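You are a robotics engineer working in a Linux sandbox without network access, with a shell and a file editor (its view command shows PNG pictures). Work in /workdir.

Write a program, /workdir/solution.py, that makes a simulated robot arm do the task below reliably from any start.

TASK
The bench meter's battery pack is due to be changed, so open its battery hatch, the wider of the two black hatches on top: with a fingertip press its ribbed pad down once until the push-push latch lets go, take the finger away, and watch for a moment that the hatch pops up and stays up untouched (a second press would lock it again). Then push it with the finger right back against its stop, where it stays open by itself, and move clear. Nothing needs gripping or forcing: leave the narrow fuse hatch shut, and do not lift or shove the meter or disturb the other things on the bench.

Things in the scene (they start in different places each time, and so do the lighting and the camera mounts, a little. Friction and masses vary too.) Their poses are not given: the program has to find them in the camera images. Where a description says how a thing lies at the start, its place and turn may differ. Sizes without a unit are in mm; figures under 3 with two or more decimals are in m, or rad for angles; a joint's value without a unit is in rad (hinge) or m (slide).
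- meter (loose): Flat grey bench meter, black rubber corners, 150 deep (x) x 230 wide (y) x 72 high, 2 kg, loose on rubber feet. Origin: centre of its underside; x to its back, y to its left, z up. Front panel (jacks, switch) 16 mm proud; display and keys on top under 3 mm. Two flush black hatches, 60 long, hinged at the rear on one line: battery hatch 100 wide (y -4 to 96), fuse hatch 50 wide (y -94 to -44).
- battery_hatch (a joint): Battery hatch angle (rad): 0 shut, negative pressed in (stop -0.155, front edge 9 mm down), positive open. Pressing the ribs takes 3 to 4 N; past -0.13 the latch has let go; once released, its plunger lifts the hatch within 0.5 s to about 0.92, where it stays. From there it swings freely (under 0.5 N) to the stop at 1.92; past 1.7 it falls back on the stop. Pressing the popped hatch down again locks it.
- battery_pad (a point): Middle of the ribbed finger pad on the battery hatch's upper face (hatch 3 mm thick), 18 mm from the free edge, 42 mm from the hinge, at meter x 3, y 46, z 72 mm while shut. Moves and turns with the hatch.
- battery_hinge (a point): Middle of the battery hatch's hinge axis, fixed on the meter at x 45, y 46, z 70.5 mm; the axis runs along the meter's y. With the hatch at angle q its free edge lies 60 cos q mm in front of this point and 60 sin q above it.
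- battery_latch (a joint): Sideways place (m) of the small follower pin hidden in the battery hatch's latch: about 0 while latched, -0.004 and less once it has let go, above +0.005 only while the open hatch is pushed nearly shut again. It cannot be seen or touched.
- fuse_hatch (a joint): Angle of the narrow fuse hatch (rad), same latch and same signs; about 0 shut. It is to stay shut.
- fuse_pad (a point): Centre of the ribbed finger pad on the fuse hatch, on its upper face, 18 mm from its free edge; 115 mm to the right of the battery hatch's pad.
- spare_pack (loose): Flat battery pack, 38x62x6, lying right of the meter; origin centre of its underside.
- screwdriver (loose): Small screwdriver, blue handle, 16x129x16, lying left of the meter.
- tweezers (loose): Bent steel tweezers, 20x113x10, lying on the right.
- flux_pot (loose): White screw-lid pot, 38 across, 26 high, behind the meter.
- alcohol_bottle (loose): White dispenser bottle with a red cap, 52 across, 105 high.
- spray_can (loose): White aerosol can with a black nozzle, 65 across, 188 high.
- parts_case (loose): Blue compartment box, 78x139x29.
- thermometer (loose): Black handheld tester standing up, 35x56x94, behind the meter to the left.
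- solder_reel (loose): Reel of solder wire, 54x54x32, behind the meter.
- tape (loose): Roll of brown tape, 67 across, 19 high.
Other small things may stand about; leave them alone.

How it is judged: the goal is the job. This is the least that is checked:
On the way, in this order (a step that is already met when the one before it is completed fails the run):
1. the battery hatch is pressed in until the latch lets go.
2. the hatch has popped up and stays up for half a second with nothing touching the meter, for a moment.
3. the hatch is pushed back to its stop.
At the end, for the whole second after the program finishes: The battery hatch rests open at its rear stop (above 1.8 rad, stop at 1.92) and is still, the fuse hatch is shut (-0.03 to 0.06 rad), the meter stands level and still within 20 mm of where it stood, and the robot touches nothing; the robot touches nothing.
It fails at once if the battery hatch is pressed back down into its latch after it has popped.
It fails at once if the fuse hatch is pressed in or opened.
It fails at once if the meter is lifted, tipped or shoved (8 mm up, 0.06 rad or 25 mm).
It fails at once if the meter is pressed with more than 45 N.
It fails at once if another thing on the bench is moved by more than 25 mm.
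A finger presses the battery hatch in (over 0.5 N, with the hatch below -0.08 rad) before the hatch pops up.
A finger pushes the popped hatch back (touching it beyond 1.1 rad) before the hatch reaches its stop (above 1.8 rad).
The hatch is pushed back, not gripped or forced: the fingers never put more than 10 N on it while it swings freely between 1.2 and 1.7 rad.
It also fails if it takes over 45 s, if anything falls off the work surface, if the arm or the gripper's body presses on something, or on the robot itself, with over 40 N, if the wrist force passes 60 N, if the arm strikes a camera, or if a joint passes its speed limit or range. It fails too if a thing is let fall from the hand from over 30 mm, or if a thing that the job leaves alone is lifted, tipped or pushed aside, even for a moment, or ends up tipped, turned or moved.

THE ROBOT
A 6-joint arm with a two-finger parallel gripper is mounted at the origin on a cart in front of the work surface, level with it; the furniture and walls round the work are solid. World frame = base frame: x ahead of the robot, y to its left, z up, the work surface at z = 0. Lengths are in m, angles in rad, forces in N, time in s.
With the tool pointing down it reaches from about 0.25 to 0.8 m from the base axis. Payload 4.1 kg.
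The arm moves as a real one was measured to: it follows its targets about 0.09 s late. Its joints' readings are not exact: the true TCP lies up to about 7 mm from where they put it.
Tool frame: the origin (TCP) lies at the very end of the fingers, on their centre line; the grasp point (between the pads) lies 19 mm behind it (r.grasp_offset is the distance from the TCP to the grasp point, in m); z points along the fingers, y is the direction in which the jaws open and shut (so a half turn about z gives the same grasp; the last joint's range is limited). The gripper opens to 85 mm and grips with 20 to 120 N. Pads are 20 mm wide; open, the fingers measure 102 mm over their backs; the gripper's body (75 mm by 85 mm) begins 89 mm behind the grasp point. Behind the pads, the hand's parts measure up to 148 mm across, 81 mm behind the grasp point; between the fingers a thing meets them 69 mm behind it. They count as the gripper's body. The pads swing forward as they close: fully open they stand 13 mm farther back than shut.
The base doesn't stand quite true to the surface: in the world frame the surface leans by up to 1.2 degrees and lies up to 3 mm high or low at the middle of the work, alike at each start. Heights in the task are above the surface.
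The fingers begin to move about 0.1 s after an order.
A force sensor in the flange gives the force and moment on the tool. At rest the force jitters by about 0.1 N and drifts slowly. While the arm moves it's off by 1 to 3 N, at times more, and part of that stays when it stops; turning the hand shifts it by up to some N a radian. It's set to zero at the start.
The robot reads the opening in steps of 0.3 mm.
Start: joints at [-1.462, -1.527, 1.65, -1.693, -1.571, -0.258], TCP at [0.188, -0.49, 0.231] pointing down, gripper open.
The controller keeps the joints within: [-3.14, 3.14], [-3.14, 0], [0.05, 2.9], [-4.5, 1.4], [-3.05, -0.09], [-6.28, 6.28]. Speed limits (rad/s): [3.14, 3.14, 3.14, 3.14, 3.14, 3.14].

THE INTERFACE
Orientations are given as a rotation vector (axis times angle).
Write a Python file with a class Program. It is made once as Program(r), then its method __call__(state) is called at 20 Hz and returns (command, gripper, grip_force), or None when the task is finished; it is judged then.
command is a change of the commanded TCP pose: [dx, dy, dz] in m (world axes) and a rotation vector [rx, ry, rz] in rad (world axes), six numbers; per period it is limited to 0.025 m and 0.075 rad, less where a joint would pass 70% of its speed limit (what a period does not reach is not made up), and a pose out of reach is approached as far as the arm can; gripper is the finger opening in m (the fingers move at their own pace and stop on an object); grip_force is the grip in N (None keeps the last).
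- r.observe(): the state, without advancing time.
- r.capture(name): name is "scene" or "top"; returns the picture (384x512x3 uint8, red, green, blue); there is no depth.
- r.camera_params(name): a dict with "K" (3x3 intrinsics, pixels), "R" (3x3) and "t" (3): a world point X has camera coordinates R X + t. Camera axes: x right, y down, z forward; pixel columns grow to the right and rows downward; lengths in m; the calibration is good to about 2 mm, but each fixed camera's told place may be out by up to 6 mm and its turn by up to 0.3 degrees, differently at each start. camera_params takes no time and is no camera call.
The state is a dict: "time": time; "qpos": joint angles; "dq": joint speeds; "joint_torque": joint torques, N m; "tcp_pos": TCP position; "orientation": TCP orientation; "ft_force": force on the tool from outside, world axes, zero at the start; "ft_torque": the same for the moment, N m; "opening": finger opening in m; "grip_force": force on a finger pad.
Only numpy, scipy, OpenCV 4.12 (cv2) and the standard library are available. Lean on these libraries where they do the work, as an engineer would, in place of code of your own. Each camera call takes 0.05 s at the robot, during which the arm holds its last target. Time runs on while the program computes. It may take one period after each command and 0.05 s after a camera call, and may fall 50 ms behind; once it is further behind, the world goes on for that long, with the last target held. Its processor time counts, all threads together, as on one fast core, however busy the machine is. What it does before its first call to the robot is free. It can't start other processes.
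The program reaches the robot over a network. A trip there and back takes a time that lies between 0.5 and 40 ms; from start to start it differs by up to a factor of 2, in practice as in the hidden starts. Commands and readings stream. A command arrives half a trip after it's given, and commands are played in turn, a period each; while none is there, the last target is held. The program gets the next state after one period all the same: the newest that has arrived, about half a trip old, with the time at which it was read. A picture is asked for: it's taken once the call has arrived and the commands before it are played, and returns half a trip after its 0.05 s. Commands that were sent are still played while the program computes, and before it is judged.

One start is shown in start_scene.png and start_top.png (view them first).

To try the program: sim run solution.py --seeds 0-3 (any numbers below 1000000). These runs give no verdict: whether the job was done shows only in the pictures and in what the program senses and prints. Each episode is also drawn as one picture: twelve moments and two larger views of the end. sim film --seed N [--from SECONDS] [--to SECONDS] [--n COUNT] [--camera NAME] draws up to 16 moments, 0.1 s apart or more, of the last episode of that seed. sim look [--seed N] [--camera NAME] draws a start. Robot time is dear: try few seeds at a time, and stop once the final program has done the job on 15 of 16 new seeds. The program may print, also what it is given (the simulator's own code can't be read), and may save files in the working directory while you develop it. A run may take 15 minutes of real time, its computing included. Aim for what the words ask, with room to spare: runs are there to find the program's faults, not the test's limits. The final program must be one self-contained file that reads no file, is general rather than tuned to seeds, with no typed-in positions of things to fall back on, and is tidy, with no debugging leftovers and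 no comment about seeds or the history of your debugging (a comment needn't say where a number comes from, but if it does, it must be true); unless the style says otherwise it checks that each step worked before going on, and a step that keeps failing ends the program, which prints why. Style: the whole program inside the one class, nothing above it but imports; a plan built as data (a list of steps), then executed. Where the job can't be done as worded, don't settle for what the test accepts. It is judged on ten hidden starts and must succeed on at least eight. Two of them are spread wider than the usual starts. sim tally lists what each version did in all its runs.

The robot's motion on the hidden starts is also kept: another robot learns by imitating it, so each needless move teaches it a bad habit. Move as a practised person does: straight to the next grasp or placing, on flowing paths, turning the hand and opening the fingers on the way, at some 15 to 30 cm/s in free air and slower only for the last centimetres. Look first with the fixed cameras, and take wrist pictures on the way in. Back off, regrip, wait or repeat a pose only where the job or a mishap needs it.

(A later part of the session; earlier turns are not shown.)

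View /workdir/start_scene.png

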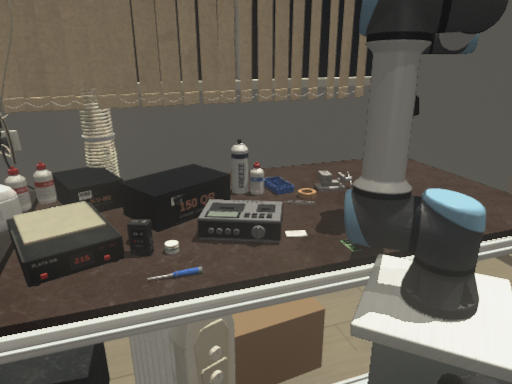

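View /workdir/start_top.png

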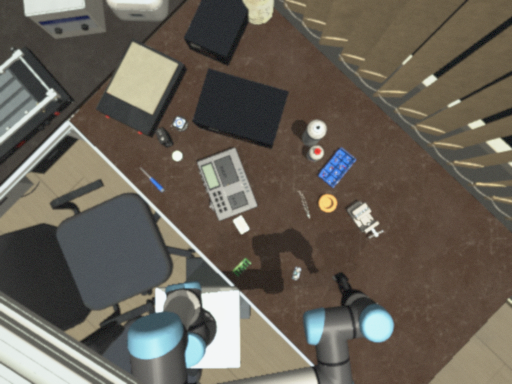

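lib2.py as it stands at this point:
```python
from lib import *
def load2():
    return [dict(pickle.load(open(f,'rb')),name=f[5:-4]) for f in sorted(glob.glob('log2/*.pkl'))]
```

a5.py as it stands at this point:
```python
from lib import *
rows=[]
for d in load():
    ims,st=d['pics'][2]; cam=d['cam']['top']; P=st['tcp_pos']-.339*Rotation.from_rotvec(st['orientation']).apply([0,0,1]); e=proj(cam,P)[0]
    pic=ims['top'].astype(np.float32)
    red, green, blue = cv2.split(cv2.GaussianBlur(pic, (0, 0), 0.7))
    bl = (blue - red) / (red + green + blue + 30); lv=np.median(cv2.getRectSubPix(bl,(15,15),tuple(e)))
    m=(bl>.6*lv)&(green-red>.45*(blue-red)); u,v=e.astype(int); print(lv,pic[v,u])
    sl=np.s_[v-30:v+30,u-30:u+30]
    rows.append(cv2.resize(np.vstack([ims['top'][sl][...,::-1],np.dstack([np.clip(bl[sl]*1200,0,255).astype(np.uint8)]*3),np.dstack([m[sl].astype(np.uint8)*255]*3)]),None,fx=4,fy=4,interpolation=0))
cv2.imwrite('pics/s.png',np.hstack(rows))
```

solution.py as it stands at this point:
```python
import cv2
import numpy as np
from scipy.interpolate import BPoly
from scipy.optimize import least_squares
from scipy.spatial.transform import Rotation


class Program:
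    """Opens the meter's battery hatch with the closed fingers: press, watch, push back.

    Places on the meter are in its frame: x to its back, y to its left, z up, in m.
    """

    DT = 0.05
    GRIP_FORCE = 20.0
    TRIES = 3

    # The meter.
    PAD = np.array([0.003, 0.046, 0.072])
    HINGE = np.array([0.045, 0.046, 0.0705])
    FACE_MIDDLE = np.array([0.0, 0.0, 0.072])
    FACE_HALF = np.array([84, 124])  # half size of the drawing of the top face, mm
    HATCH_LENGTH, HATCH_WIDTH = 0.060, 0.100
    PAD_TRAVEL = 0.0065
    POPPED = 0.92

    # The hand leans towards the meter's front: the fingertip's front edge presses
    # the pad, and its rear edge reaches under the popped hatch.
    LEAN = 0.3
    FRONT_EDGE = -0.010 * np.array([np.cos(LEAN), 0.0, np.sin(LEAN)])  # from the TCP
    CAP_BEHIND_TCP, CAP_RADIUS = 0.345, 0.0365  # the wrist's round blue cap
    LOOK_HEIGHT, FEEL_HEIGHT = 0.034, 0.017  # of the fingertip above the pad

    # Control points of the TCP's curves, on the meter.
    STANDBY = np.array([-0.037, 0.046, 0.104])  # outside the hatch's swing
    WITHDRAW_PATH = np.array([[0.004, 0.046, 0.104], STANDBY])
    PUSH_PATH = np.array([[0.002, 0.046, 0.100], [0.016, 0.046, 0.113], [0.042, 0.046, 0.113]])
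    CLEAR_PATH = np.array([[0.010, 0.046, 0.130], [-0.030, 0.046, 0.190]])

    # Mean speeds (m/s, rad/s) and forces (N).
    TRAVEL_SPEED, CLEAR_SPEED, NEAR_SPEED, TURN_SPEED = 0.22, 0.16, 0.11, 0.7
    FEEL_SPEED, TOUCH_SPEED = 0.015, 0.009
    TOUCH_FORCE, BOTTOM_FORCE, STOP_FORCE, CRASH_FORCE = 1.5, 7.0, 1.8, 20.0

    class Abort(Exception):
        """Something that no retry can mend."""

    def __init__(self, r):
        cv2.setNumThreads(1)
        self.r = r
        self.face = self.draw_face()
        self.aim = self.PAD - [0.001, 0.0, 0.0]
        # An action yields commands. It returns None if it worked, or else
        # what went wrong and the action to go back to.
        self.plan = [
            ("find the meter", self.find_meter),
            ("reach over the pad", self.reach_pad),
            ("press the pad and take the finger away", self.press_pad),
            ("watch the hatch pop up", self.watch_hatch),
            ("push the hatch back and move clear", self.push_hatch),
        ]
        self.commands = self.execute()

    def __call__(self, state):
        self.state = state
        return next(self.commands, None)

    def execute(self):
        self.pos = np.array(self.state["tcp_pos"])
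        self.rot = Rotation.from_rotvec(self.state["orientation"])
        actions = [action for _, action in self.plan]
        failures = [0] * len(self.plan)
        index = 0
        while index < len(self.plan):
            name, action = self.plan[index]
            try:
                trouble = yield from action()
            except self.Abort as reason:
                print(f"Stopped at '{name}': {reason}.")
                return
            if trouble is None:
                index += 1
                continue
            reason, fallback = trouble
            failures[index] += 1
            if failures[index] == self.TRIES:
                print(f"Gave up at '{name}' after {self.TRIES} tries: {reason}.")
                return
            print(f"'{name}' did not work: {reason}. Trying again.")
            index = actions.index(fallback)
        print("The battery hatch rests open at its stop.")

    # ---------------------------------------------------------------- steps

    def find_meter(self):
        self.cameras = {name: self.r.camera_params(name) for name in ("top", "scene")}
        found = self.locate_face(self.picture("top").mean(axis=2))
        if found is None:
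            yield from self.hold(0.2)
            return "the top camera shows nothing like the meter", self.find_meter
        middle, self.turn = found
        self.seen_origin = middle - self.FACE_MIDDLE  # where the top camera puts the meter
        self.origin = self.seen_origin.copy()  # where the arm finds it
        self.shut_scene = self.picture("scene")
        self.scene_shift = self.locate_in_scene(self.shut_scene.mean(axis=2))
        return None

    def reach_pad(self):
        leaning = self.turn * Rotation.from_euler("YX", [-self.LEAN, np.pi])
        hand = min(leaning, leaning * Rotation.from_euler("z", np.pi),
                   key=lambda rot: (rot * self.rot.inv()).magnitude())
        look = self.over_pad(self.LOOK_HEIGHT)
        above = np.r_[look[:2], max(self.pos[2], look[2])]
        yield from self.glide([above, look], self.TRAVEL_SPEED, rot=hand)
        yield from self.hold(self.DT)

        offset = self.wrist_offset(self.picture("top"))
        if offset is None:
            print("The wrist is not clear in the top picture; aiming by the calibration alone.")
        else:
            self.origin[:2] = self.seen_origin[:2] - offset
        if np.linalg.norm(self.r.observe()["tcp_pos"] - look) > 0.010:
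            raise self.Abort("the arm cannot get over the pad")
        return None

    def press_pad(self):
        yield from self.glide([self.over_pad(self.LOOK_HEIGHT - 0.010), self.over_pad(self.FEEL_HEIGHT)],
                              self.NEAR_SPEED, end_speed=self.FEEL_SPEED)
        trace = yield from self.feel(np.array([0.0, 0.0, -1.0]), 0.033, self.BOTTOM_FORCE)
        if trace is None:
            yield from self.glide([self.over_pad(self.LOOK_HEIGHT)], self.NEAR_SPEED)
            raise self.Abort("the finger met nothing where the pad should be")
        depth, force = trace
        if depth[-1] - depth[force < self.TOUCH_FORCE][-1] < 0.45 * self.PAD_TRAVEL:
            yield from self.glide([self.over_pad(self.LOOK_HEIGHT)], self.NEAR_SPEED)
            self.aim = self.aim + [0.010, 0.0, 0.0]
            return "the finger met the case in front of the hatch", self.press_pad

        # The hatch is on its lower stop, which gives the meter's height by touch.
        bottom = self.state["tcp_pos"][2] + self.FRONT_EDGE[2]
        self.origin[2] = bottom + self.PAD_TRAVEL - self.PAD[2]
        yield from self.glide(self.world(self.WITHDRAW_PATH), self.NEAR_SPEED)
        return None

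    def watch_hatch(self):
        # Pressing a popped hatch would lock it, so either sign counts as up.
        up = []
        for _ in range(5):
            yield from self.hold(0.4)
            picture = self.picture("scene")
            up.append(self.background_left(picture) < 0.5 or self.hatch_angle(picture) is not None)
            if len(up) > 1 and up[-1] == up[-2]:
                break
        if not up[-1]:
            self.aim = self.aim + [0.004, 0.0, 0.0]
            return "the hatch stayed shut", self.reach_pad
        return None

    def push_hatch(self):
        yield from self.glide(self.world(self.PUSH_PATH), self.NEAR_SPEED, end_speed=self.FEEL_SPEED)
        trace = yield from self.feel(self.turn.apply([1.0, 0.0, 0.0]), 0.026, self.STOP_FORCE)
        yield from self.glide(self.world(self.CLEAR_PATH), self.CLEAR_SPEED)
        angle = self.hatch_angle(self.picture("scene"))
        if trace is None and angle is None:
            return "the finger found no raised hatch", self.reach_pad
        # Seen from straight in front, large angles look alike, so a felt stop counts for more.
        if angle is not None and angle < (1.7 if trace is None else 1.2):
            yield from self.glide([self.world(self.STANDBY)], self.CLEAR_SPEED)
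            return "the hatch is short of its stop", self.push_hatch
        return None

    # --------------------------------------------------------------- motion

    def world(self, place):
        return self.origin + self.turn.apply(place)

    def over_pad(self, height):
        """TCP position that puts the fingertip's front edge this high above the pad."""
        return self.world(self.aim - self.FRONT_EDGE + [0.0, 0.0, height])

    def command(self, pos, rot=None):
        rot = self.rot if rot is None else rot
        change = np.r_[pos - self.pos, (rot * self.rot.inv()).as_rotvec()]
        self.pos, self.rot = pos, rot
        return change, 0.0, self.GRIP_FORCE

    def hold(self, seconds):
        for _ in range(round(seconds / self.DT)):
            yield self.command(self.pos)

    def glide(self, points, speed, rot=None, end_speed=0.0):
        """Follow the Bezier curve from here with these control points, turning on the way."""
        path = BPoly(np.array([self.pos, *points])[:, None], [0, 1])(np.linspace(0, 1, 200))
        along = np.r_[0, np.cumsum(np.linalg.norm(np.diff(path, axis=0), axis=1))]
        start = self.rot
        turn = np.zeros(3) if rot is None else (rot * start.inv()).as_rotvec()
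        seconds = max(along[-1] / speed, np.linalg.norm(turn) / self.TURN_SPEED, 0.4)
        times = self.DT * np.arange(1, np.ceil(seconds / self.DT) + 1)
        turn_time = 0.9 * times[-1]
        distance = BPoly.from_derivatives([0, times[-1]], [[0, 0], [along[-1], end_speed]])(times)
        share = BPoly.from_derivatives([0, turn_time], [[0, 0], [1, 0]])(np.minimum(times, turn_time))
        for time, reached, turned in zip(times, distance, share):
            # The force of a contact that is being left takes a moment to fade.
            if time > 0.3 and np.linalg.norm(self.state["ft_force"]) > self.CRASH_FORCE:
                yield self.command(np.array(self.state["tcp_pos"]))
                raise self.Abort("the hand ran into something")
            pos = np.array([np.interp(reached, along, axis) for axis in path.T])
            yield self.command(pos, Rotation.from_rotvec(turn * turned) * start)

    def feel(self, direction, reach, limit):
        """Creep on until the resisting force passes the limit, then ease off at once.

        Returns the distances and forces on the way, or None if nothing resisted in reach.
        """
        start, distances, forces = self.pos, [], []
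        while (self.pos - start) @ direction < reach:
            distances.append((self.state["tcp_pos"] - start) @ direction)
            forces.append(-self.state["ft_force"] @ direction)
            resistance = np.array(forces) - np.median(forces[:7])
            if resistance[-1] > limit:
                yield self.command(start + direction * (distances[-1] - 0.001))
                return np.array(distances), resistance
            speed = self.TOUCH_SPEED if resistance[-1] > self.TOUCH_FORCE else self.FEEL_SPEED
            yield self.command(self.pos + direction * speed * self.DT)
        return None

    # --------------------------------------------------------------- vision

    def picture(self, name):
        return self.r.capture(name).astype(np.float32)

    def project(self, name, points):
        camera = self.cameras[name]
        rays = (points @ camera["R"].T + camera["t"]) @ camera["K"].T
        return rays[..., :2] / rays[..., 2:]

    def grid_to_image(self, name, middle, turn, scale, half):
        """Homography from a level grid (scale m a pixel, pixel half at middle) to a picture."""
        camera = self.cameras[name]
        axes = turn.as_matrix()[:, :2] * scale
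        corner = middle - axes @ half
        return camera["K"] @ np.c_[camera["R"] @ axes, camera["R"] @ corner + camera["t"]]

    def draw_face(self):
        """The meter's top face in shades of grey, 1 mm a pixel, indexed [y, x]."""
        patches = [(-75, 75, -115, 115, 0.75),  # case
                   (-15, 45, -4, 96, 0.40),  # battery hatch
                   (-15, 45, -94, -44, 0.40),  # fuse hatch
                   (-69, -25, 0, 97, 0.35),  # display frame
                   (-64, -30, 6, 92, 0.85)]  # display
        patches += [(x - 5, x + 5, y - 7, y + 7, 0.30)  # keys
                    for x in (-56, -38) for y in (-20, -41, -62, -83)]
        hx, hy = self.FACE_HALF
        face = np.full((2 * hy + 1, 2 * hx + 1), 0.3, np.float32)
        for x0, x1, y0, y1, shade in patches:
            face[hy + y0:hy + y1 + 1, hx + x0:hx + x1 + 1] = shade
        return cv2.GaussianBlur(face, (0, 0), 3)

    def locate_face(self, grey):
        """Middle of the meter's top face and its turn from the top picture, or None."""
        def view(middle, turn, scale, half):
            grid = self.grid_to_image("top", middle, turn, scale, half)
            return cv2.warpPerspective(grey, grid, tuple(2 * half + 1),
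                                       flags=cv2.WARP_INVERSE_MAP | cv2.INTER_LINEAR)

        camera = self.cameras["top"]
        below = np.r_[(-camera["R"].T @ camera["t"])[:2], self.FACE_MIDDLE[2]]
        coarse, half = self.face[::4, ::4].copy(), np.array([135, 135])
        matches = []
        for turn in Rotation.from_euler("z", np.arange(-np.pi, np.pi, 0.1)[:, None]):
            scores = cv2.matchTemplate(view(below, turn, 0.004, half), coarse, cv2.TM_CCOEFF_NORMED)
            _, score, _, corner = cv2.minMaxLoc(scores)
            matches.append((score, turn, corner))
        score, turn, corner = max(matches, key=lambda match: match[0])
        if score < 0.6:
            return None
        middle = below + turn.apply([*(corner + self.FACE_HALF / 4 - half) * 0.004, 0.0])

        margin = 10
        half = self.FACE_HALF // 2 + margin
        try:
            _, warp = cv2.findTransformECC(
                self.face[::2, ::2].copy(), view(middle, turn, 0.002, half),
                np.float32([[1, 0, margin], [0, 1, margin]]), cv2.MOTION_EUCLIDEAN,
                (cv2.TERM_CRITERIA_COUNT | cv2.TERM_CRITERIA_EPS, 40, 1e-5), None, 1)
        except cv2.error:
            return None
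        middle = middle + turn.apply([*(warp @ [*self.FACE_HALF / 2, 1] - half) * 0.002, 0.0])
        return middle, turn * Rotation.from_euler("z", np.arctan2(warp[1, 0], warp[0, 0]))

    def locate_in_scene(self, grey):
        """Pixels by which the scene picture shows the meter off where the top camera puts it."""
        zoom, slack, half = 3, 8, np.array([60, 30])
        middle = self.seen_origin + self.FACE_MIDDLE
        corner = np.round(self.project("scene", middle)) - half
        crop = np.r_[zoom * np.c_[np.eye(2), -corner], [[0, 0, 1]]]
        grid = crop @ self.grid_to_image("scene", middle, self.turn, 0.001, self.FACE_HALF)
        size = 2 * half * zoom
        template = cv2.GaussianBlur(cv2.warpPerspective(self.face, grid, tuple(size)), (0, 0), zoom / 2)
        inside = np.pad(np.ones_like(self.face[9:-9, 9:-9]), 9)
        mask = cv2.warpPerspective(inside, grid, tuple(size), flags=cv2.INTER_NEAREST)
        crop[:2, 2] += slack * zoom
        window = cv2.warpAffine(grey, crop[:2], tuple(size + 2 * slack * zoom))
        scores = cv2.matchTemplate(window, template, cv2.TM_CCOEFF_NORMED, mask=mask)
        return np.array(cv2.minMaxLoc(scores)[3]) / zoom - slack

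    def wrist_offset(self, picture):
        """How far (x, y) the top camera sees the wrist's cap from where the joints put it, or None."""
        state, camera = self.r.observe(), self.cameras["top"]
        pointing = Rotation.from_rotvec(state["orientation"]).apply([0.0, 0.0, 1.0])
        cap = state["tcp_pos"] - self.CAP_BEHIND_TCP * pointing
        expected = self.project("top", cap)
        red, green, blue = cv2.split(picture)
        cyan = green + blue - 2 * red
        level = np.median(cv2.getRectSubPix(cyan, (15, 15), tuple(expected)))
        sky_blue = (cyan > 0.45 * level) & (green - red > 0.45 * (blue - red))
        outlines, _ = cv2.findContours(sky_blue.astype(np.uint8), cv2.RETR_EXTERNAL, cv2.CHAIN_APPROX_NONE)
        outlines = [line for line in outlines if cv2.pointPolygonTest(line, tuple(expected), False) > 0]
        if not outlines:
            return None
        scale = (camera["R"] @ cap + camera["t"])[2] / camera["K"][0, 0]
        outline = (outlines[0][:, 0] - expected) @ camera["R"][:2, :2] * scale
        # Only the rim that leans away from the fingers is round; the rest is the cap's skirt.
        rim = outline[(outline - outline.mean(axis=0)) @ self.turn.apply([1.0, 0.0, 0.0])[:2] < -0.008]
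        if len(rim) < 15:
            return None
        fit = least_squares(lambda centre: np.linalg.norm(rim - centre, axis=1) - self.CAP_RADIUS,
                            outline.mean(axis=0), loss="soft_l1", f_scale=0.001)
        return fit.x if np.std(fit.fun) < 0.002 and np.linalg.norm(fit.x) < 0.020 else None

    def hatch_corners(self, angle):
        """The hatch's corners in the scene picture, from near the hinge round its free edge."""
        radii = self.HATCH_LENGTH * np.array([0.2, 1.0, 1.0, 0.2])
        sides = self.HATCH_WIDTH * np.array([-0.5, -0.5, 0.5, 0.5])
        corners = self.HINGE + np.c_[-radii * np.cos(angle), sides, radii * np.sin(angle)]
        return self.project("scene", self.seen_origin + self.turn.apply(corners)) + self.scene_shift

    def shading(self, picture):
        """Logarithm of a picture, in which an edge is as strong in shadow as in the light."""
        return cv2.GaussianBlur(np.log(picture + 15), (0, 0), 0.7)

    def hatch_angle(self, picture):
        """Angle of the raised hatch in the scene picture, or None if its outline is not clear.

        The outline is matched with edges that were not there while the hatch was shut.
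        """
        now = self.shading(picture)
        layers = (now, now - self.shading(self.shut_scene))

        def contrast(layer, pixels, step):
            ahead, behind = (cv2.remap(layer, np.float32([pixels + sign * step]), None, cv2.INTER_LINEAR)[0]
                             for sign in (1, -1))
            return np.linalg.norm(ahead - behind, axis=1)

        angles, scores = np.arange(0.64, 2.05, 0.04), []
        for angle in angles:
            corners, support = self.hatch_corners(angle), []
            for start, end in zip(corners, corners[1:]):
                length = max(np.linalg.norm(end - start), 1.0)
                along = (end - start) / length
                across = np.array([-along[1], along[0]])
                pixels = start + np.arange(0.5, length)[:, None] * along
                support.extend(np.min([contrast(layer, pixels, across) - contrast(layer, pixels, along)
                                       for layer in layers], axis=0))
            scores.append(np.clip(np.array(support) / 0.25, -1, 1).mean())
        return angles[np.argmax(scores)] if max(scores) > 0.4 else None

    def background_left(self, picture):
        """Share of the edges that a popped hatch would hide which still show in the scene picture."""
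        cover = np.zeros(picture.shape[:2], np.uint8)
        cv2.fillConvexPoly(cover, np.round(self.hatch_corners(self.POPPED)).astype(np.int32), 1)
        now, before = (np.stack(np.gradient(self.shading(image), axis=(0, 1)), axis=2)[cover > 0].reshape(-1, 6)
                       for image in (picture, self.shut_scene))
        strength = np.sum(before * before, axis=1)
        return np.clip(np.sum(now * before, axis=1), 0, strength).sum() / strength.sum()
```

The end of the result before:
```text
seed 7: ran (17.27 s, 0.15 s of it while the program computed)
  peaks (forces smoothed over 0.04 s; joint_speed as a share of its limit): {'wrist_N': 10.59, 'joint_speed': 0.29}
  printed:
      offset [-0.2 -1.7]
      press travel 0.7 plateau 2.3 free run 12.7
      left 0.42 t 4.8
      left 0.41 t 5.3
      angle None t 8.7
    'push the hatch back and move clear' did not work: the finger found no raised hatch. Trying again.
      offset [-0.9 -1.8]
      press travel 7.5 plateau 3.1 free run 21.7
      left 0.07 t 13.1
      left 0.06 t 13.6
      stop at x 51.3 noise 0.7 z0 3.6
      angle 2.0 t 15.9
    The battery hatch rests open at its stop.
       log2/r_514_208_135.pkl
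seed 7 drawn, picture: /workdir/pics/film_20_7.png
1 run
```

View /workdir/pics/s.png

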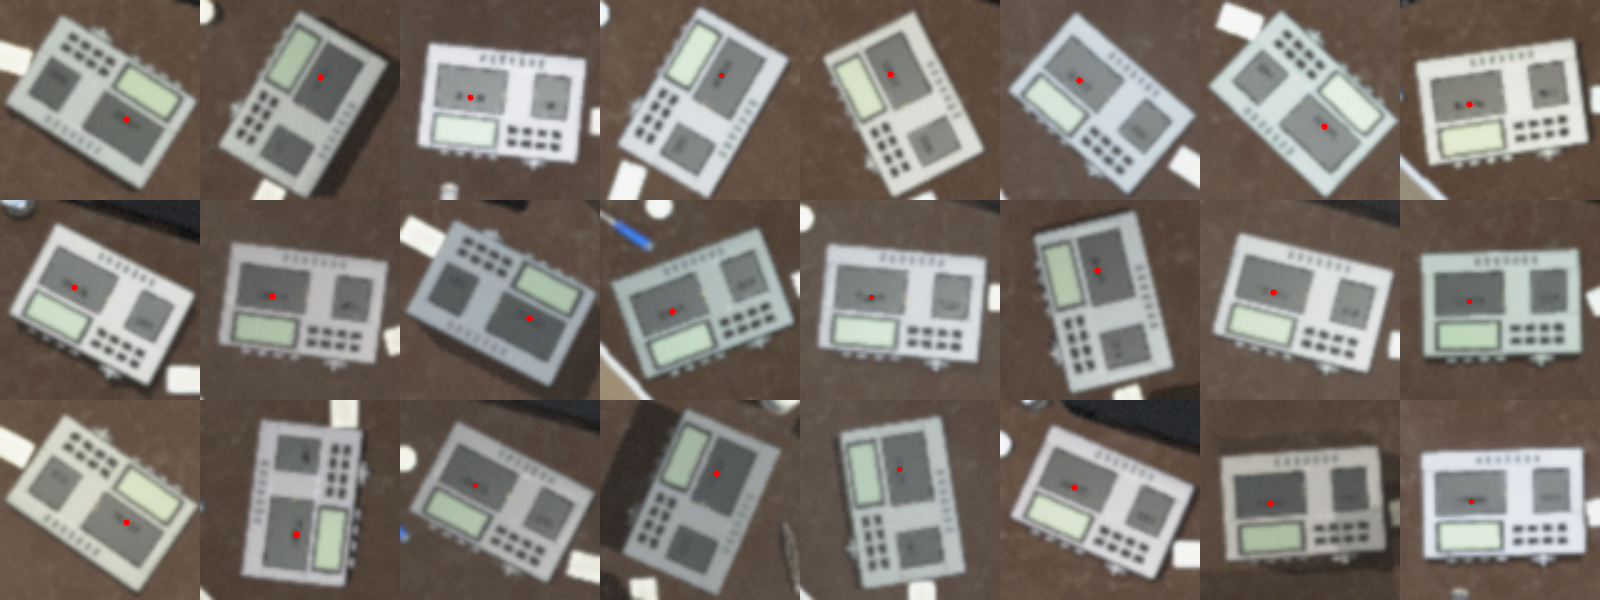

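```bash
cd /workdir; cat > a8.py <<'E'
from lib2 import *
import sys,importlib
src=open('solution.py').read().replace("        if score < 0.6:","        self.sc=score\n        if False:").replace("        if score < 0.5:","        self.sc=score\n        if False:")
ns={}; exec(src,ns); Program=ns['Program']
cam=load2()[0]['cam']; rng=np.random.default_rng(0); Y,X=np.mgrid[:384,:512]
for mode in('raw','log'):
  f=(lambda g:g) if mode=='raw' else (lambda g:np.log(g+15))
  res=[]; bg=[]
  for s in range(1,25):
    p=Program(None); p.cameras=cam; g=cv2.imread(f'looks/top_{s}.png').astype(np.float32).mean(2); m,t=p.locate_face(f(g)); s0=p.sc
    u=proj(cam['top'],m)[0]
    for k in range(2):
        a=rng.uniform(0,6.28); dd=(X-u[0])*np.cos(a)+(Y-u[1])*np.sin(a)-rng.uniform(-15,15)
        sh=cv2.GaussianBlur(np.where((dd>0)&(dd<rng.choice([25,200])),.42,1).astype(np.float32),(0,0),.8)
        r=p.locate_face(f(g*sh))
        res.append((p.sc,)+((99,99) if r is None else (np.linalg.norm(r[0]+r[1].apply([0,.046,0])-m-t.apply([0,.046,0]))*1e3,np.degrees((r[1]*t.inv()).magnitude()))))
    if s<5:
        h=g.copy(); cv2.circle(h,tuple(u.astype(int)),44,65,-1); p.locate_face(f(h)); bg.append(p.sc)
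  res=np.array(res); print(mode,'score',np.sort(res[:,0])[:6],'err',np.sort(res[:,1])[-6:],'deg',np.sort(res[:,2])[-4:],'no meter',np.array(bg))
E
python3 a8.py
```

```text
raw score [0.43 0.43 0.44 0.44 0.44 0.44] err [ 99.   99.   99.   99.   99.  133.8] deg [99. 99. 99. 99.] no meter [0.36 0.37 0.38 0.38]
log score [0.42 0.44 0.45 0.48 0.51 0.51] err [ 40.42  99.    99.    99.    99.   160.98] deg [99. 99. 99. 99.] no meter [0.36 0.39 0.38 0.39]
```

```bash
cd /workdir; python3 - <<'E'
s=open('solution.py').read()
def rep(a,b):
    global s
    assert s.count(a)==1,a
    s=s.replace(a,b)
rep('''    def locate_face(self, grey):
        """Middle of the meter's top face and its turn from the top picture, or None."""
''','''    def detail(self, grey, size):
        """Pattern of a grey picture at this size (pixels), evened out across light and shadow."""
        local = cv2.GaussianBlur(grey, (0, 0), size)
        fine = (grey - local) / (local + 1e-3)
        return fine / np.sqrt(cv2.GaussianBlur(fine * fine, (0, 0), size) + 0.005)

    def locate_face(self, grey):
        """Middle of the meter's top face and its turn from the top picture, or None."""
        pattern, face = self.detail(grey, 2.0), self.detail(self.face, 7.0)

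''')
rep("cv2.warpPerspective(grey, grid, tuple(2 * half","cv2.warpPerspective(pattern, grid, tuple(2 * half")
rep("self.face[::4, ::4]","face[::4, ::4]"); rep("self.face[::2, ::2]","face[::2, ::2]")
open('solution2.py','w').write(s)
E
sed -i "s/open('solution.py')/open('solution2.py')/; s/in('raw','log')/in('raw',)/; s/res=\[\]; bg=\[\]/res=[]; bg=[]; S0=[]/; s/s0=p.sc/S0.append(p.sc)/; s/'no meter'/'clean',min(S0),'no meter'/" a8.py; python3 a8.py
python3 - <<'E'
from lib2 import *
import solution,solution2
for d in load2():
    g=d['pics'][0][1].astype(np.float32).mean(2); o=[]
    for m in(solution,solution2):
        p=m.Program(None); p.cameras=d['cam']; o.append(p.locate_face(g))
    print(o[0][1].inv().apply(o[1][0]-o[0][0])*1e3,np.degrees((o[1][1]*o[0][1].inv()).as_rotvec()[2]).round(2))
E
```

```text
raw score [0.6  0.62 0.64 0.64 0.65 0.66] err [0.18 0.18 0.2  0.21 0.22 0.23] deg [0.08 0.08 0.12 0.15] clean 0.6771848201751709 no meter [0.3  0.3  0.32 0.33]
[ 0.27 -0.17  0.  ] 0.04
[-0.46 -0.02  0.  ] 0.08
[ 0.29 -0.06  0.  ] 0.01
[ 0.27 -0.    0.  ] 0.07
[-0.   -0.25  0.  ] 0.04
[ 0.28 -0.23  0.  ] 0.03
[ 0.28 -0.23  0.  ] 0.03
```

```bash
cd /workdir; sed 's/if score < 0.6:/if score < 0.45:/' solution2.py > solution.py; rm solution2.py; sed -n 1,215p solution.py; sim run solution.py --seeds 1000-1003
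```

```text
import cv2
import numpy as np
from scipy.interpolate import BPoly
from scipy.optimize import least_squares
from scipy.spatial.transform import Rotation


class Program:
    """Opens the meter's battery hatch with the closed fingers: press, watch, push back.

    Places on the meter are in its frame: x to its back, y to its left, z up, in m.
    """

    DT = 0.05
    GRIP_FORCE = 20.0
    TRIES = 3

    # The meter.
    PAD = np.array([0.003, 0.046, 0.072])
    HINGE = np.array([0.045, 0.046, 0.0705])
    FACE_MIDDLE = np.array([0.0, 0.0, 0.072])
    FACE_HALF = np.array([84, 124])  # half size of the drawing of the top face, mm
    HATCH_LENGTH, HATCH_WIDTH = 0.060, 0.100
    PAD_TRAVEL = 0.0065
    POPPED = 0.92

    # The hand leans towards the meter's front: the fingertip's front edge presses
    # the pad, and its rear edge reaches under the popped hatch.
    LEAN = 0.3
    FRONT_EDGE = -0.010 * np.array([np.cos(LEAN), 0.0, np.sin(LEAN)])  # from the TCP
    CAP_BEHIND_TCP, CAP_RADIUS = 0.345, 0.0365  # the wrist's round blue cap
    LOOK_HEIGHT, FEEL_HEIGHT = 0.034, 0.017  # of the fingertip above the pad

    # Control points of the TCP's curves, on the meter.
    STANDBY = np.array([-0.037, 0.046, 0.104])  # outside the hatch's swing
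    WITHDRAW_PATH = np.array([[0.004, 0.046, 0.104], STANDBY])
    PUSH_PATH = np.array([[0.002, 0.046, 0.100], [0.016, 0.046, 0.113], [0.042, 0.046, 0.113]])
    CLEAR_PATH = np.array([[0.010, 0.046, 0.130], [-0.030, 0.046, 0.190]])

    # Mean speeds (m/s, rad/s) and forces (N).
    TRAVEL_SPEED, CLEAR_SPEED, NEAR_SPEED, TURN_SPEED = 0.22, 0.16, 0.11, 0.7
    FEEL_SPEED, TOUCH_SPEED = 0.015, 0.009
    TOUCH_FORCE, BOTTOM_FORCE, STOP_FORCE, CRASH_FORCE = 1.5, 7.0, 1.8, 20.0

    class Abort(Exception):
        """Something that no retry can mend."""

    def __init__(self, r):
        cv2.setNumThreads(1)
        self.r = r
        self.face = self.draw_face()
        self.aim = self.PAD - [0.001, 0.0, 0.0]
        # An action yields commands. It returns None if it worked, or else
        # what went wrong and the action to go back to.
        self.plan = [
            ("find the meter", self.find_meter),
            ("reach over the pad", self.reach_pad),
            ("press the pad and take the finger away", self.press_pad),
            ("watch the hatch pop up", self.watch_hatch),
            ("push the hatch back and move clear", self.push_hatch),
        ]
        self.commands = self.execute()

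    def __call__(self, state):
        self.state = state
        return next(self.commands, None)

    def execute(self):
        self.pos = np.array(self.state["tcp_pos"])
        self.rot = Rotation.from_rotvec(self.state["orientation"])
        actions = [action for _, action in self.plan]
        failures = [0] * len(self.plan)
        index = 0
        while index < len(self.plan):
            name, action = self.plan[index]
            try:
                trouble = yield from action()
            except self.Abort as reason:
                print(f"Stopped at '{name}': {reason}.")
                return
            if trouble is None:
                index += 1
                continue
            reason, fallback = trouble
            failures[index] += 1
            if failures[index] == self.TRIES:
                print(f"Gave up at '{name}' after {self.TRIES} tries: {reason}.")
                return
            print(f"'{name}' did not work: {reason}. Trying again.")
            index = actions.index(fallback)
        print("The battery hatch rests open at its stop.")

    # ---------------------------------------------------------------- steps

    def find_meter(self):
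        self.cameras = {name: self.r.camera_params(name) for name in ("top", "scene")}
        found = self.locate_face(self.picture("top").mean(axis=2))
        if found is None:
            yield from self.hold(0.2)
            return "the top camera shows nothing like the meter", self.find_meter
        middle, self.turn = found
        self.seen_origin = middle - self.FACE_MIDDLE  # where the top camera puts the meter
        self.origin = self.seen_origin.copy()  # where the arm finds it
        self.shut_scene = self.picture("scene")
        self.scene_shift = self.locate_in_scene(self.shut_scene.mean(axis=2))
        return None

    def reach_pad(self):
        leaning = self.turn * Rotation.from_euler("YX", [-self.LEAN, np.pi])
        hand = min(leaning, leaning * Rotation.from_euler("z", np.pi),
                   key=lambda rot: (rot * self.rot.inv()).magnitude())
        look = self.over_pad(self.LOOK_HEIGHT)
        above = np.r_[look[:2], max(self.pos[2], look[2])]
        yield from self.glide([above, look], self.TRAVEL_SPEED, rot=hand)
        yield from self.hold(self.DT)

        offset = self.wrist_offset(self.picture("top"))
        if offset is None:
            print("The wrist is not clear in the top picture; aiming by the calibration alone.")
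        else:
            self.origin[:2] = self.seen_origin[:2] - offset
        if np.linalg.norm(self.r.observe()["tcp_pos"] - look) > 0.010:
            raise self.Abort("the arm cannot get over the pad")
        return None

    def press_pad(self):
        yield from self.glide([self.over_pad(self.LOOK_HEIGHT - 0.010), self.over_pad(self.FEEL_HEIGHT)],
                              self.NEAR_SPEED, end_speed=self.FEEL_SPEED)
        trace = yield from self.feel(np.array([0.0, 0.0, -1.0]), 0.033, self.BOTTOM_FORCE)
        if trace is None:
            yield from self.glide([self.over_pad(self.LOOK_HEIGHT)], self.NEAR_SPEED)
            raise self.Abort("the finger met nothing where the pad should be")
        depth, force = trace
        if depth[-1] - depth[force < self.TOUCH_FORCE][-1] < 0.45 * self.PAD_TRAVEL:
            yield from self.glide([self.over_pad(self.LOOK_HEIGHT)], self.NEAR_SPEED)
            self.aim = self.aim + [0.010, 0.0, 0.0]
            return "the finger met the case in front of the hatch", self.press_pad

        # The hatch is on its lower stop, which gives the meter's height by touch.
        bottom = self.state["tcp_pos"][2] + self.FRONT_EDGE[2]
        self.origin[2] = bottom + self.PAD_TRAVEL - self.PAD[2]
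        yield from self.glide(self.world(self.WITHDRAW_PATH), self.NEAR_SPEED)
        return None

    def watch_hatch(self):
        # Pressing a popped hatch would lock it, so either sign counts as up.
        up = []
        for _ in range(5):
            yield from self.hold(0.4)
            picture = self.picture("scene")
            up.append(self.background_left(picture) < 0.5 or self.hatch_angle(picture) is not None)
            if len(up) > 1 and up[-1] == up[-2]:
                break
        if not up[-1]:
            self.aim = self.aim + [0.004, 0.0, 0.0]
            return "the hatch stayed shut", self.reach_pad
        return None

    def push_hatch(self):
        yield from self.glide(self.world(self.PUSH_PATH), self.NEAR_SPEED, end_speed=self.FEEL_SPEED)
        trace = yield from self.feel(self.turn.apply([1.0, 0.0, 0.0]), 0.026, self.STOP_FORCE)
        yield from self.glide(self.world(self.CLEAR_PATH), self.CLEAR_SPEED)
        angle = self.hatch_angle(self.picture("scene"))
        if trace is None and angle is None:
            return "the finger found no raised hatch", self.reach_pad
        # Seen from straight in front, large angles look alike, so a felt stop counts for more.
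        if angle is not None and angle < (1.7 if trace is None else 1.2):
            yield from self.glide([self.world(self.STANDBY)], self.CLEAR_SPEED)
            return "the hatch is short of its stop", self.push_hatch
        return None

    # --------------------------------------------------------------- motion

    def world(self, place):
        return self.origin + self.turn.apply(place)

    def over_pad(self, height):
        """TCP position that puts the fingertip's front edge this high above the pad."""
        return self.world(self.aim - self.FRONT_EDGE + [0.0, 0.0, height])

    def command(self, pos, rot=None):
        rot = self.rot if rot is None else rot
        change = np.r_[pos - self.pos, (rot * self.rot.inv()).as_rotvec()]
        self.pos, self.rot = pos, rot
        return change, 0.0, self.GRIP_FORCE

    def hold(self, seconds):
        for _ in range(round(seconds / self.DT)):
            yield self.command(self.pos)

    def glide(self, points, speed, rot=None, end_speed=0.0):
        """Follow the Bezier curve from here with these control points, turning on the way."""
        path = BPoly(np.array([self.pos, *points])[:, None], [0, 1])(np.linspace(0, 1, 200))
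        along = np.r_[0, np.cumsum(np.linalg.norm(np.diff(path, axis=0), axis=1))]
        start = self.rot
        turn = np.zeros(3) if rot is None else (rot * start.inv()).as_rotvec()
        seconds = max(along[-1] / speed, np.linalg.norm(turn) / self.TURN_SPEED, 0.4)
        times = self.DT * np.arange(1, np.ceil(seconds / self.DT) + 1)
        turn_time = 0.9 * times[-1]
        distance = BPoly.from_derivatives([0, times[-1]], [[0, 0], [along[-1], end_speed]])(times)
        share = BPoly.from_derivatives([0, turn_time], [[0, 0], [1, 0]])(np.minimum(times, turn_time))
        for time, reached, turned in zip(times, distance, share):
            # The force of a contact that is being left takes a moment to fade.
            if time > 0.3 and np.linalg.norm(self.state["ft_force"]) > self.CRASH_FORCE:
                yield self.command(np.array(self.state["tcp_pos"]))
                raise self.Abort("the hand ran into something")
            pos = np.array([np.interp(reached, along, axis) for axis in path.T])
            yield self.command(pos, Rotation.from_rotvec(turn * turned) * start)

    def feel(self, direction, reach, limit):
        """Creep on until the resisting force passes the limit, then ease off at once.

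        Returns the distances and forces on the way, or None if nothing resisted in reach.
        """
        start, distances, forces = self.pos, [], []
seed 1000: ran (9.32 s, 0.13 s of it while the program computed)
  peaks (forces smoothed over 0.04 s; joint_speed as a share of its limit): {'wrist_N': 14.4, 'joint_speed': 0.27}
  printed:
    The battery hatch rests open at its stop.
seed 1001: ran (9.66 s, 0.14 s of it while the program computed)
  peaks (forces smoothed over 0.04 s; joint_speed as a share of its limit): {'wrist_N': 13.43, 'joint_speed': 0.27}
  printed:
    The battery hatch rests open at its stop.
seed 1002: ran (9.42 s, 0.12 s of it while the program computed)
  peaks (forces smoothed over 0.04 s; joint_speed as a share of its limit): {'wrist_N': 12.62, 'joint_speed': 0.35}
  printed:
    The battery hatch rests open at its stop.
seed 1003: ran (9.42 s)
  peaks (forces smoothed over 0.04 s; joint_speed as a share of its limit): {'wrist_N': 12.62, 'joint_speed': 0.4}
  printed:
    The battery hatch rests open at its stop.
seed 1000 drawn, picture: /workdir/pics/film_24_1000.png
seed 1001 drawn, picture: /workdir/pics/film_24_1001.png
seed 1002 drawn, picture: /workdir/pics/film_24_1002.png
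seed 1003 drawn, picture: /workdir/pics/film_24_1003.png
4 run
```

```bash
cd /workdir; sim film --seed 1001 --from 3.5 --to 9.5 --n 16 --camera scene
```

View /workdir/pics/film_24_1001.png

```text
picture: /workdir/pics/part_0_1001.png
```

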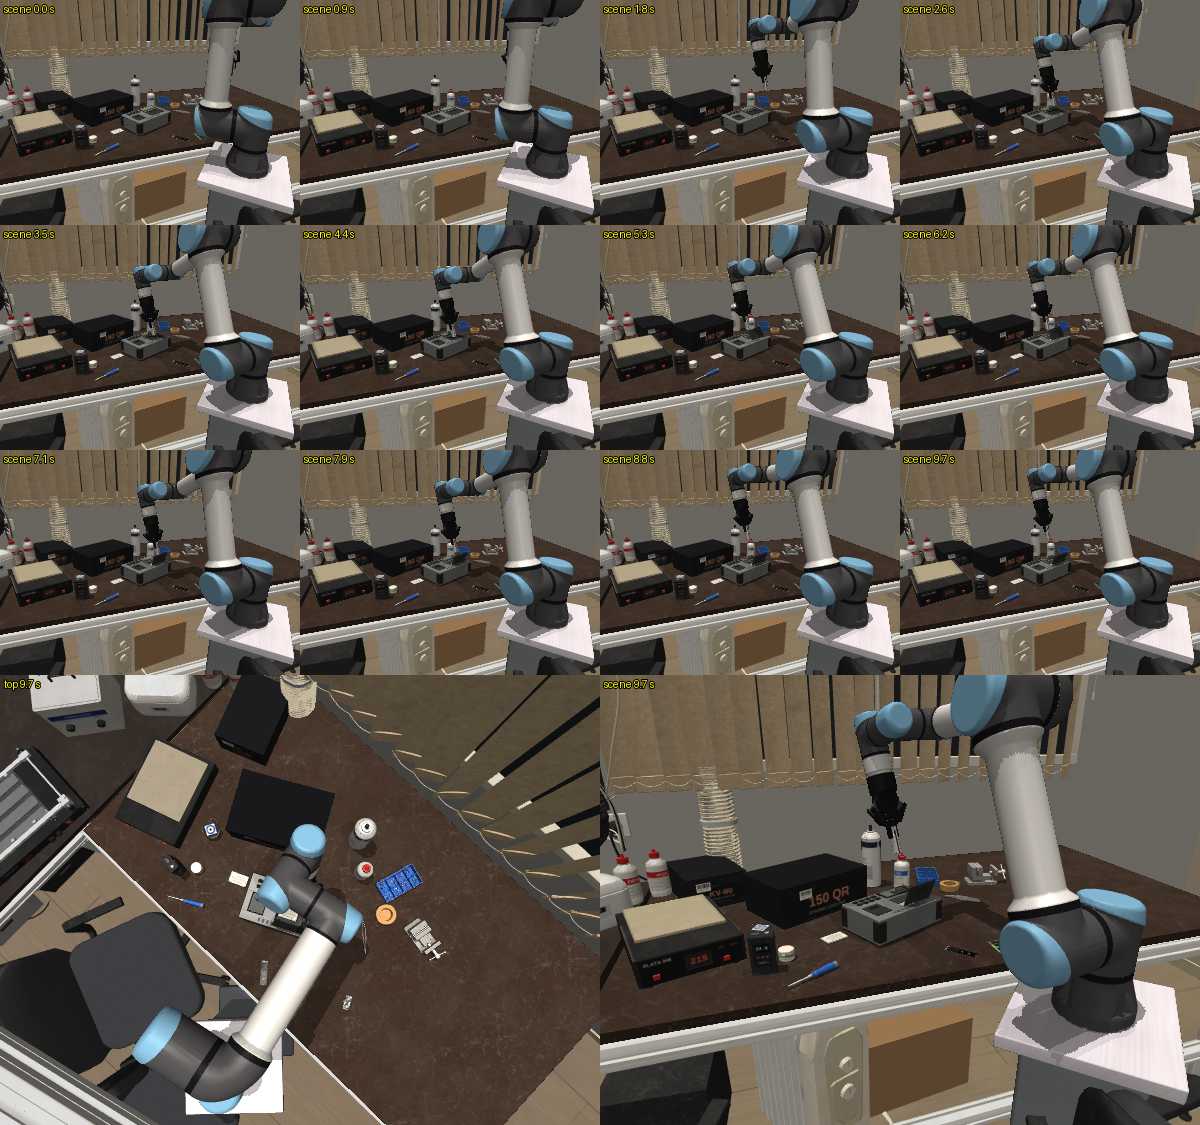

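```bash
cd /workdir; for r in 1004-1009 1010-1015; do sim run solution.py --seeds $r | grep -v -E "drawn|printed"; done; python3 - <<'E'
import glob,cv2,numpy as np
o=[]
for s in range(1000,1016):
    im=cv2.imread(glob.glob(f'pics/film_*_{s}.png')[0]); c=cv2.resize(im[825:975,800:1000],None,fx=2.3,fy=2.3,interpolation=cv2.INTER_CUBIC)
    c=(255*(c/255.)**.65).astype(np.uint8); cv2.putText(c,str(s),(5,20),0,.7,(0,255,255),2); o.append(c)
cv2.imwrite('pics/s.png',np.vstack([np.hstack(o[i*4:i*4+4]) for i in range(4)]))
from lib2 import *
for d in load2():
    L=d['log']; k=[i for i,l in enumerate(L) if isinstance(l[0],str)]
    if len(k)!=2: continue
    M=Rotation.from_euler('z',-d['yaw']); F=np.array([M.apply(l[0]['ft_force']) for l in L[k[1]+1:]]); G=np.array([M.apply(l[0]['ft_force']) for l in L[k[1]-18:k[1]]])
    print(d['name'],'stop peak %.1f'%np.linalg.norm(F-np.median(F[:7],0),axis=1).max(),'swing %.1f'%np.linalg.norm(G-np.median(F[:7],0),axis=1).max())
E
sim tally | tail -8
```

View /workdir/pics/s.png

```text
seed 1004: ran (10.36 s, 0.2 s of it while the program computed)
  peaks (forces smoothed over 0.04 s; joint_speed as a share of its limit): {'wrist_N': 17.55, 'joint_speed': 0.23}
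    The battery hatch rests open at its stop.
seed 1005: ran (9.63 s, 0.21 s of it while the program computed)
  peaks (forces smoothed over 0.04 s; joint_speed as a share of its limit): {'wrist_N': 10.02, 'joint_speed': 0.26}
    The battery hatch rests open at its stop.
seed 1006: ran (9.8 s, 0.27 s of it while the program computed)
  peaks (forces smoothed over 0.04 s; joint_speed as a share of its limit): {'wrist_N': 12.03, 'joint_speed': 0.24}
    The battery hatch rests open at its stop.
seed 1007: ran (9.94 s, 0.19 s of it while the program computed)
  peaks (forces smoothed over 0.04 s; joint_speed as a share of its limit): {'wrist_N': 11.65, 'joint_speed': 0.28}
    The battery hatch rests open at its stop.
seed 1008: ran (9.69 s, 0.06 s of it while the program computed)
  peaks (forces smoothed over 0.04 s; joint_speed as a share of its limit): {'wrist_N': 11.47, 'joint_speed': 0.24}
    The battery hatch rests open at its stop.
seed 1009: ran (10.02 s, 0.07 s of it while the program computed)
  peaks (forces smoothed over 0.04 s; joint_speed as a share of its limit): {'wrist_N': 11.71, 'joint_speed': 0.3}
    The battery hatch rests open at its stop.
6 run
seed 1010: ran (9.85 s, 0.12 s of it while the program computed)
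  peaks (forces smoothed over 0.04 s; joint_speed as a share of its limit): {'wrist_N': 11.17, 'joint_speed': 0.22}
    The battery hatch rests open at its stop.
seed 1011: ran (9.67 s, 0.12 s of it while the program computed)
  peaks (forces smoothed over 0.04 s; joint_speed as a share of its limit): {'wrist_N': 15.82, 'joint_speed': 0.26}
    The battery hatch rests open at its stop.
seed 1012: ran (9.87 s, 0.14 s of it while the program computed)
  peaks (forces smoothed over 0.04 s; joint_speed as a share of its limit): {'wrist_N': 11.75, 'joint_speed': 0.47}
    The battery hatch rests open at its stop.
seed 1013: ran (9.78 s, 0.12 s of it while the program computed)
  peaks (forces smoothed over 0.04 s; joint_speed as a share of its limit): {'wrist_N': 15.4, 'joint_speed': 0.2}
    The battery hatch rests open at its stop.
seed 1014: ran (9.87 s, 0.07 s of it while the program computed)
  peaks (forces smoothed over 0.04 s; joint_speed as a share of its limit): {'wrist_N': 11.99, 'joint_speed': 0.26}
    The battery hatch rests open at its stop.
seed 1015: ran (10.04 s, 0.08 s of it while the program computed)
  peaks (forces smoothed over 0.04 s; joint_speed as a share of its limit): {'wrist_N': 10.94, 'joint_speed': 0.22}
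    The battery hatch rests open at its stop.
6 run
r_498_86_83 stop peak 8.1 swing 1.2
r_504_297_-115 stop peak 6.0 swing 1.3
r_583_116_-26 stop peak 8.3 swing 1.3
r_620_68_-23 stop peak 11.9 swing 1.4
version 3, dbg.py: 4 runs, on seeds 2-3,11-12; peak wrist force 16 N, highest fall 0 mm, largest shift of a thing to be left alone 0 mm
version 4, dbg.py: 4 runs, on seeds 9,18,20,22; peak wrist force 21 N, highest fall 0 mm, largest shift of a thing to be left alone 0 mm
version 5, dbg_shut.py: 4 runs, on seeds 0,2,12,22; peak wrist force 1 N, highest fall 0 mm, largest shift of a thing to be left alone 0 mm
version 6, dbg.py: 1 runs, on seeds 22; peak wrist force 14 N, highest fall 0 mm, largest shift of a thing to be left alone 0 mm
version 7, dbg_rim.py: 1 runs, on seeds 5; peak wrist force 15 N, highest fall 0 mm, largest shift of a thing to be left alone 0 mm
version 8, dbg_shallow.py: 1 runs, on seeds 7; peak wrist force 2 N, highest fall 0 mm, largest shift of a thing to be left alone 0 mm
version 9, dbg_shallow.py: 1 runs, on seeds 7; peak wrist force 11 N, highest fall 0 mm, largest shift of a thing to be left alone 0 mm
version 10, solution.py as it stands: 16 runs, on seeds 1000-1015; peak wrist force 18 N, highest fall 0 mm, largest shift of a thing to be left alone 0 mm
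```

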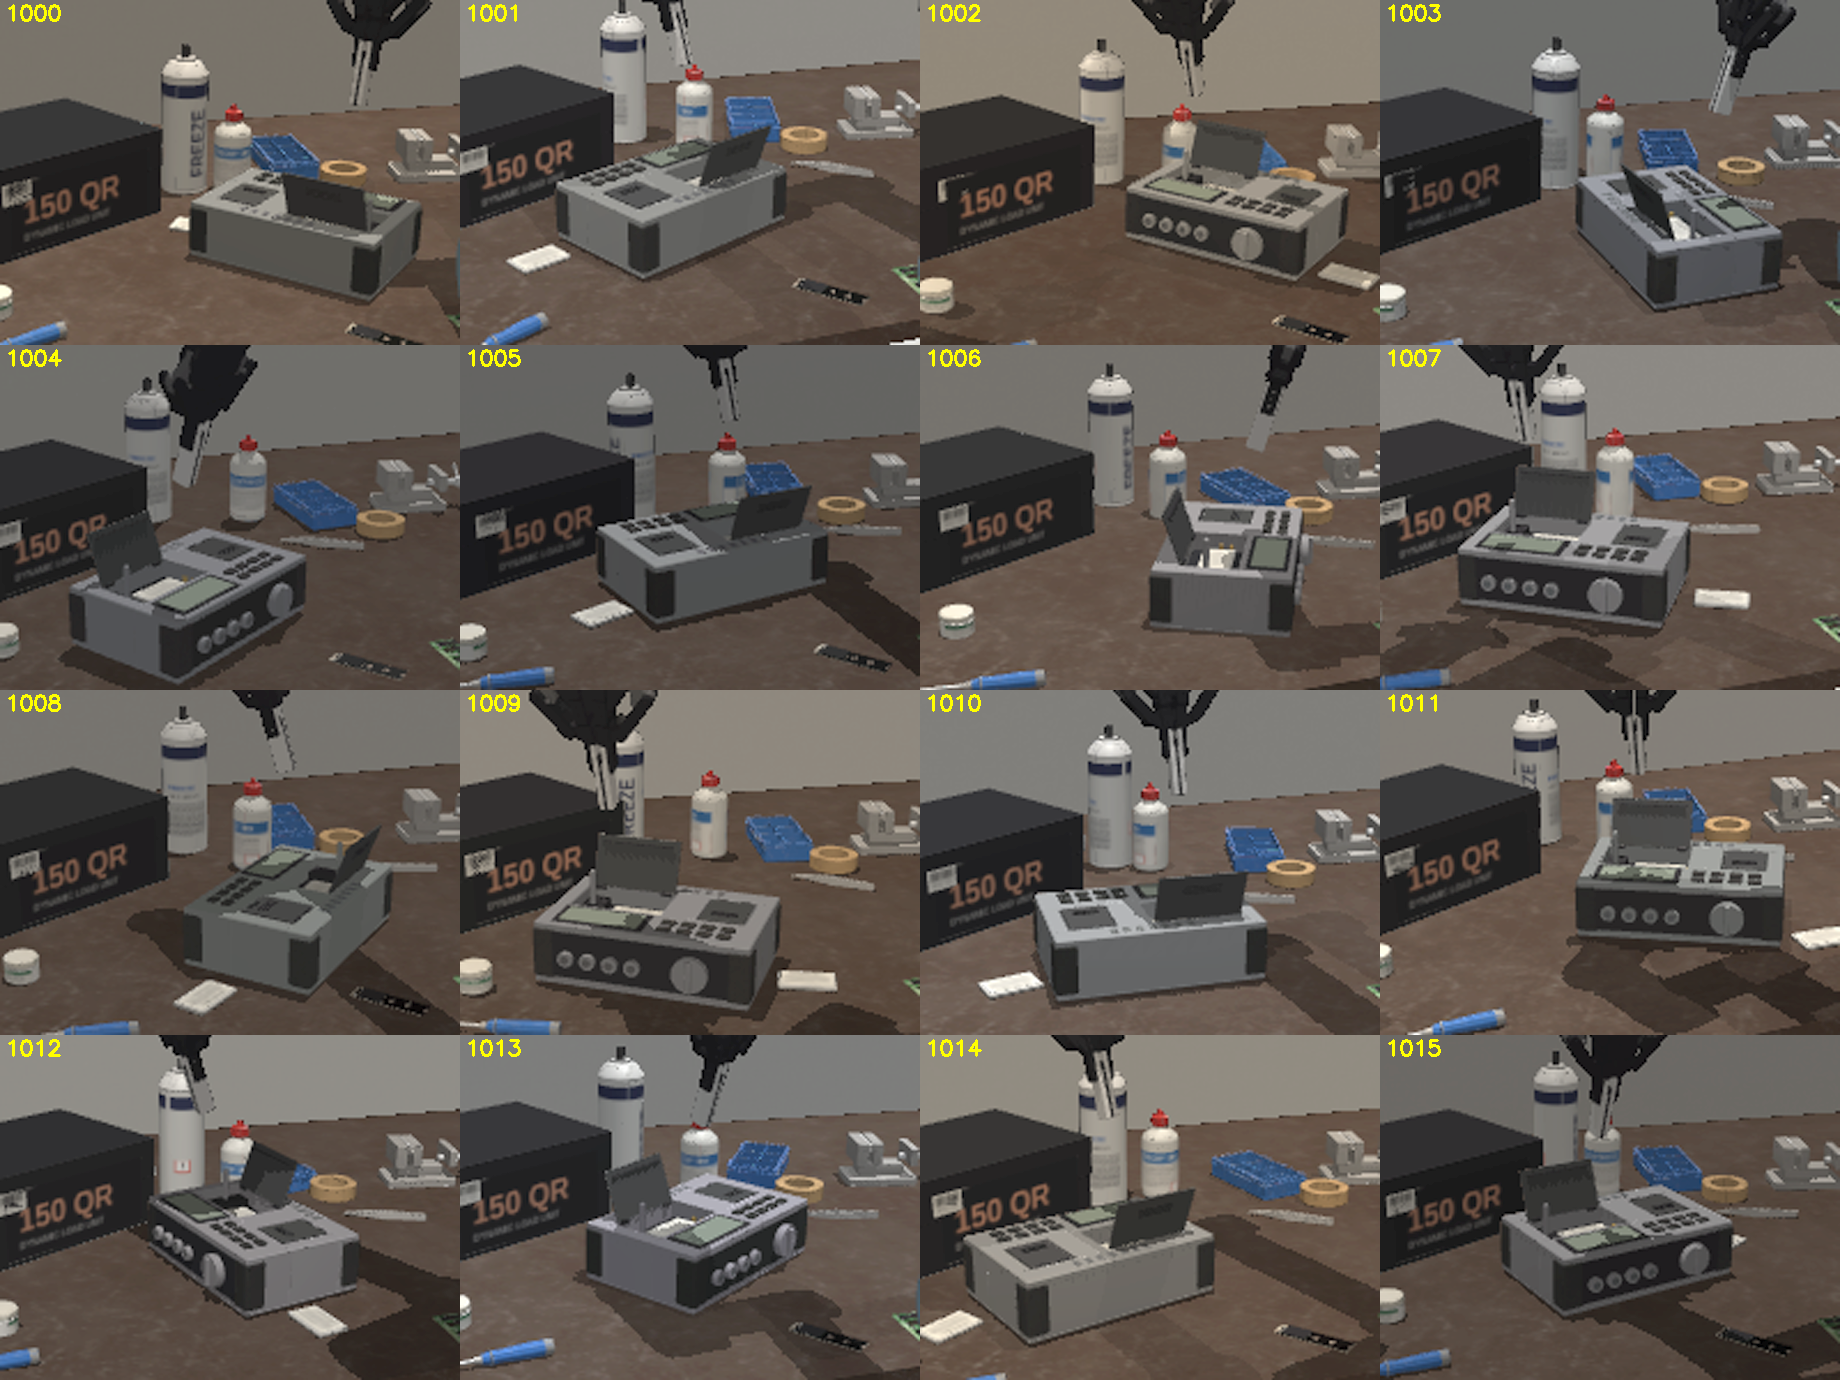

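```bash
cd /workdir; grep -nE "seed|pickle|open\(|_scores|debug" solution.py; grep -nE "^\S" solution.py; wc -l solution.py; mkdir -p dev && mv a?.py v*.py dbg*.py cap.py exp1.py show.py lib*.py shut_tail.py data log log2 log3 looks dev/; ls
```

```text
1:import cv2
2:import numpy as np
3:from scipy.interpolate import BPoly
4:from scipy.optimize import least_squares
5:from scipy.spatial.transform import Rotation
8:class Program:
383 solution.py
dev
pics
solution.py
start_scene.png
start_top.png
```

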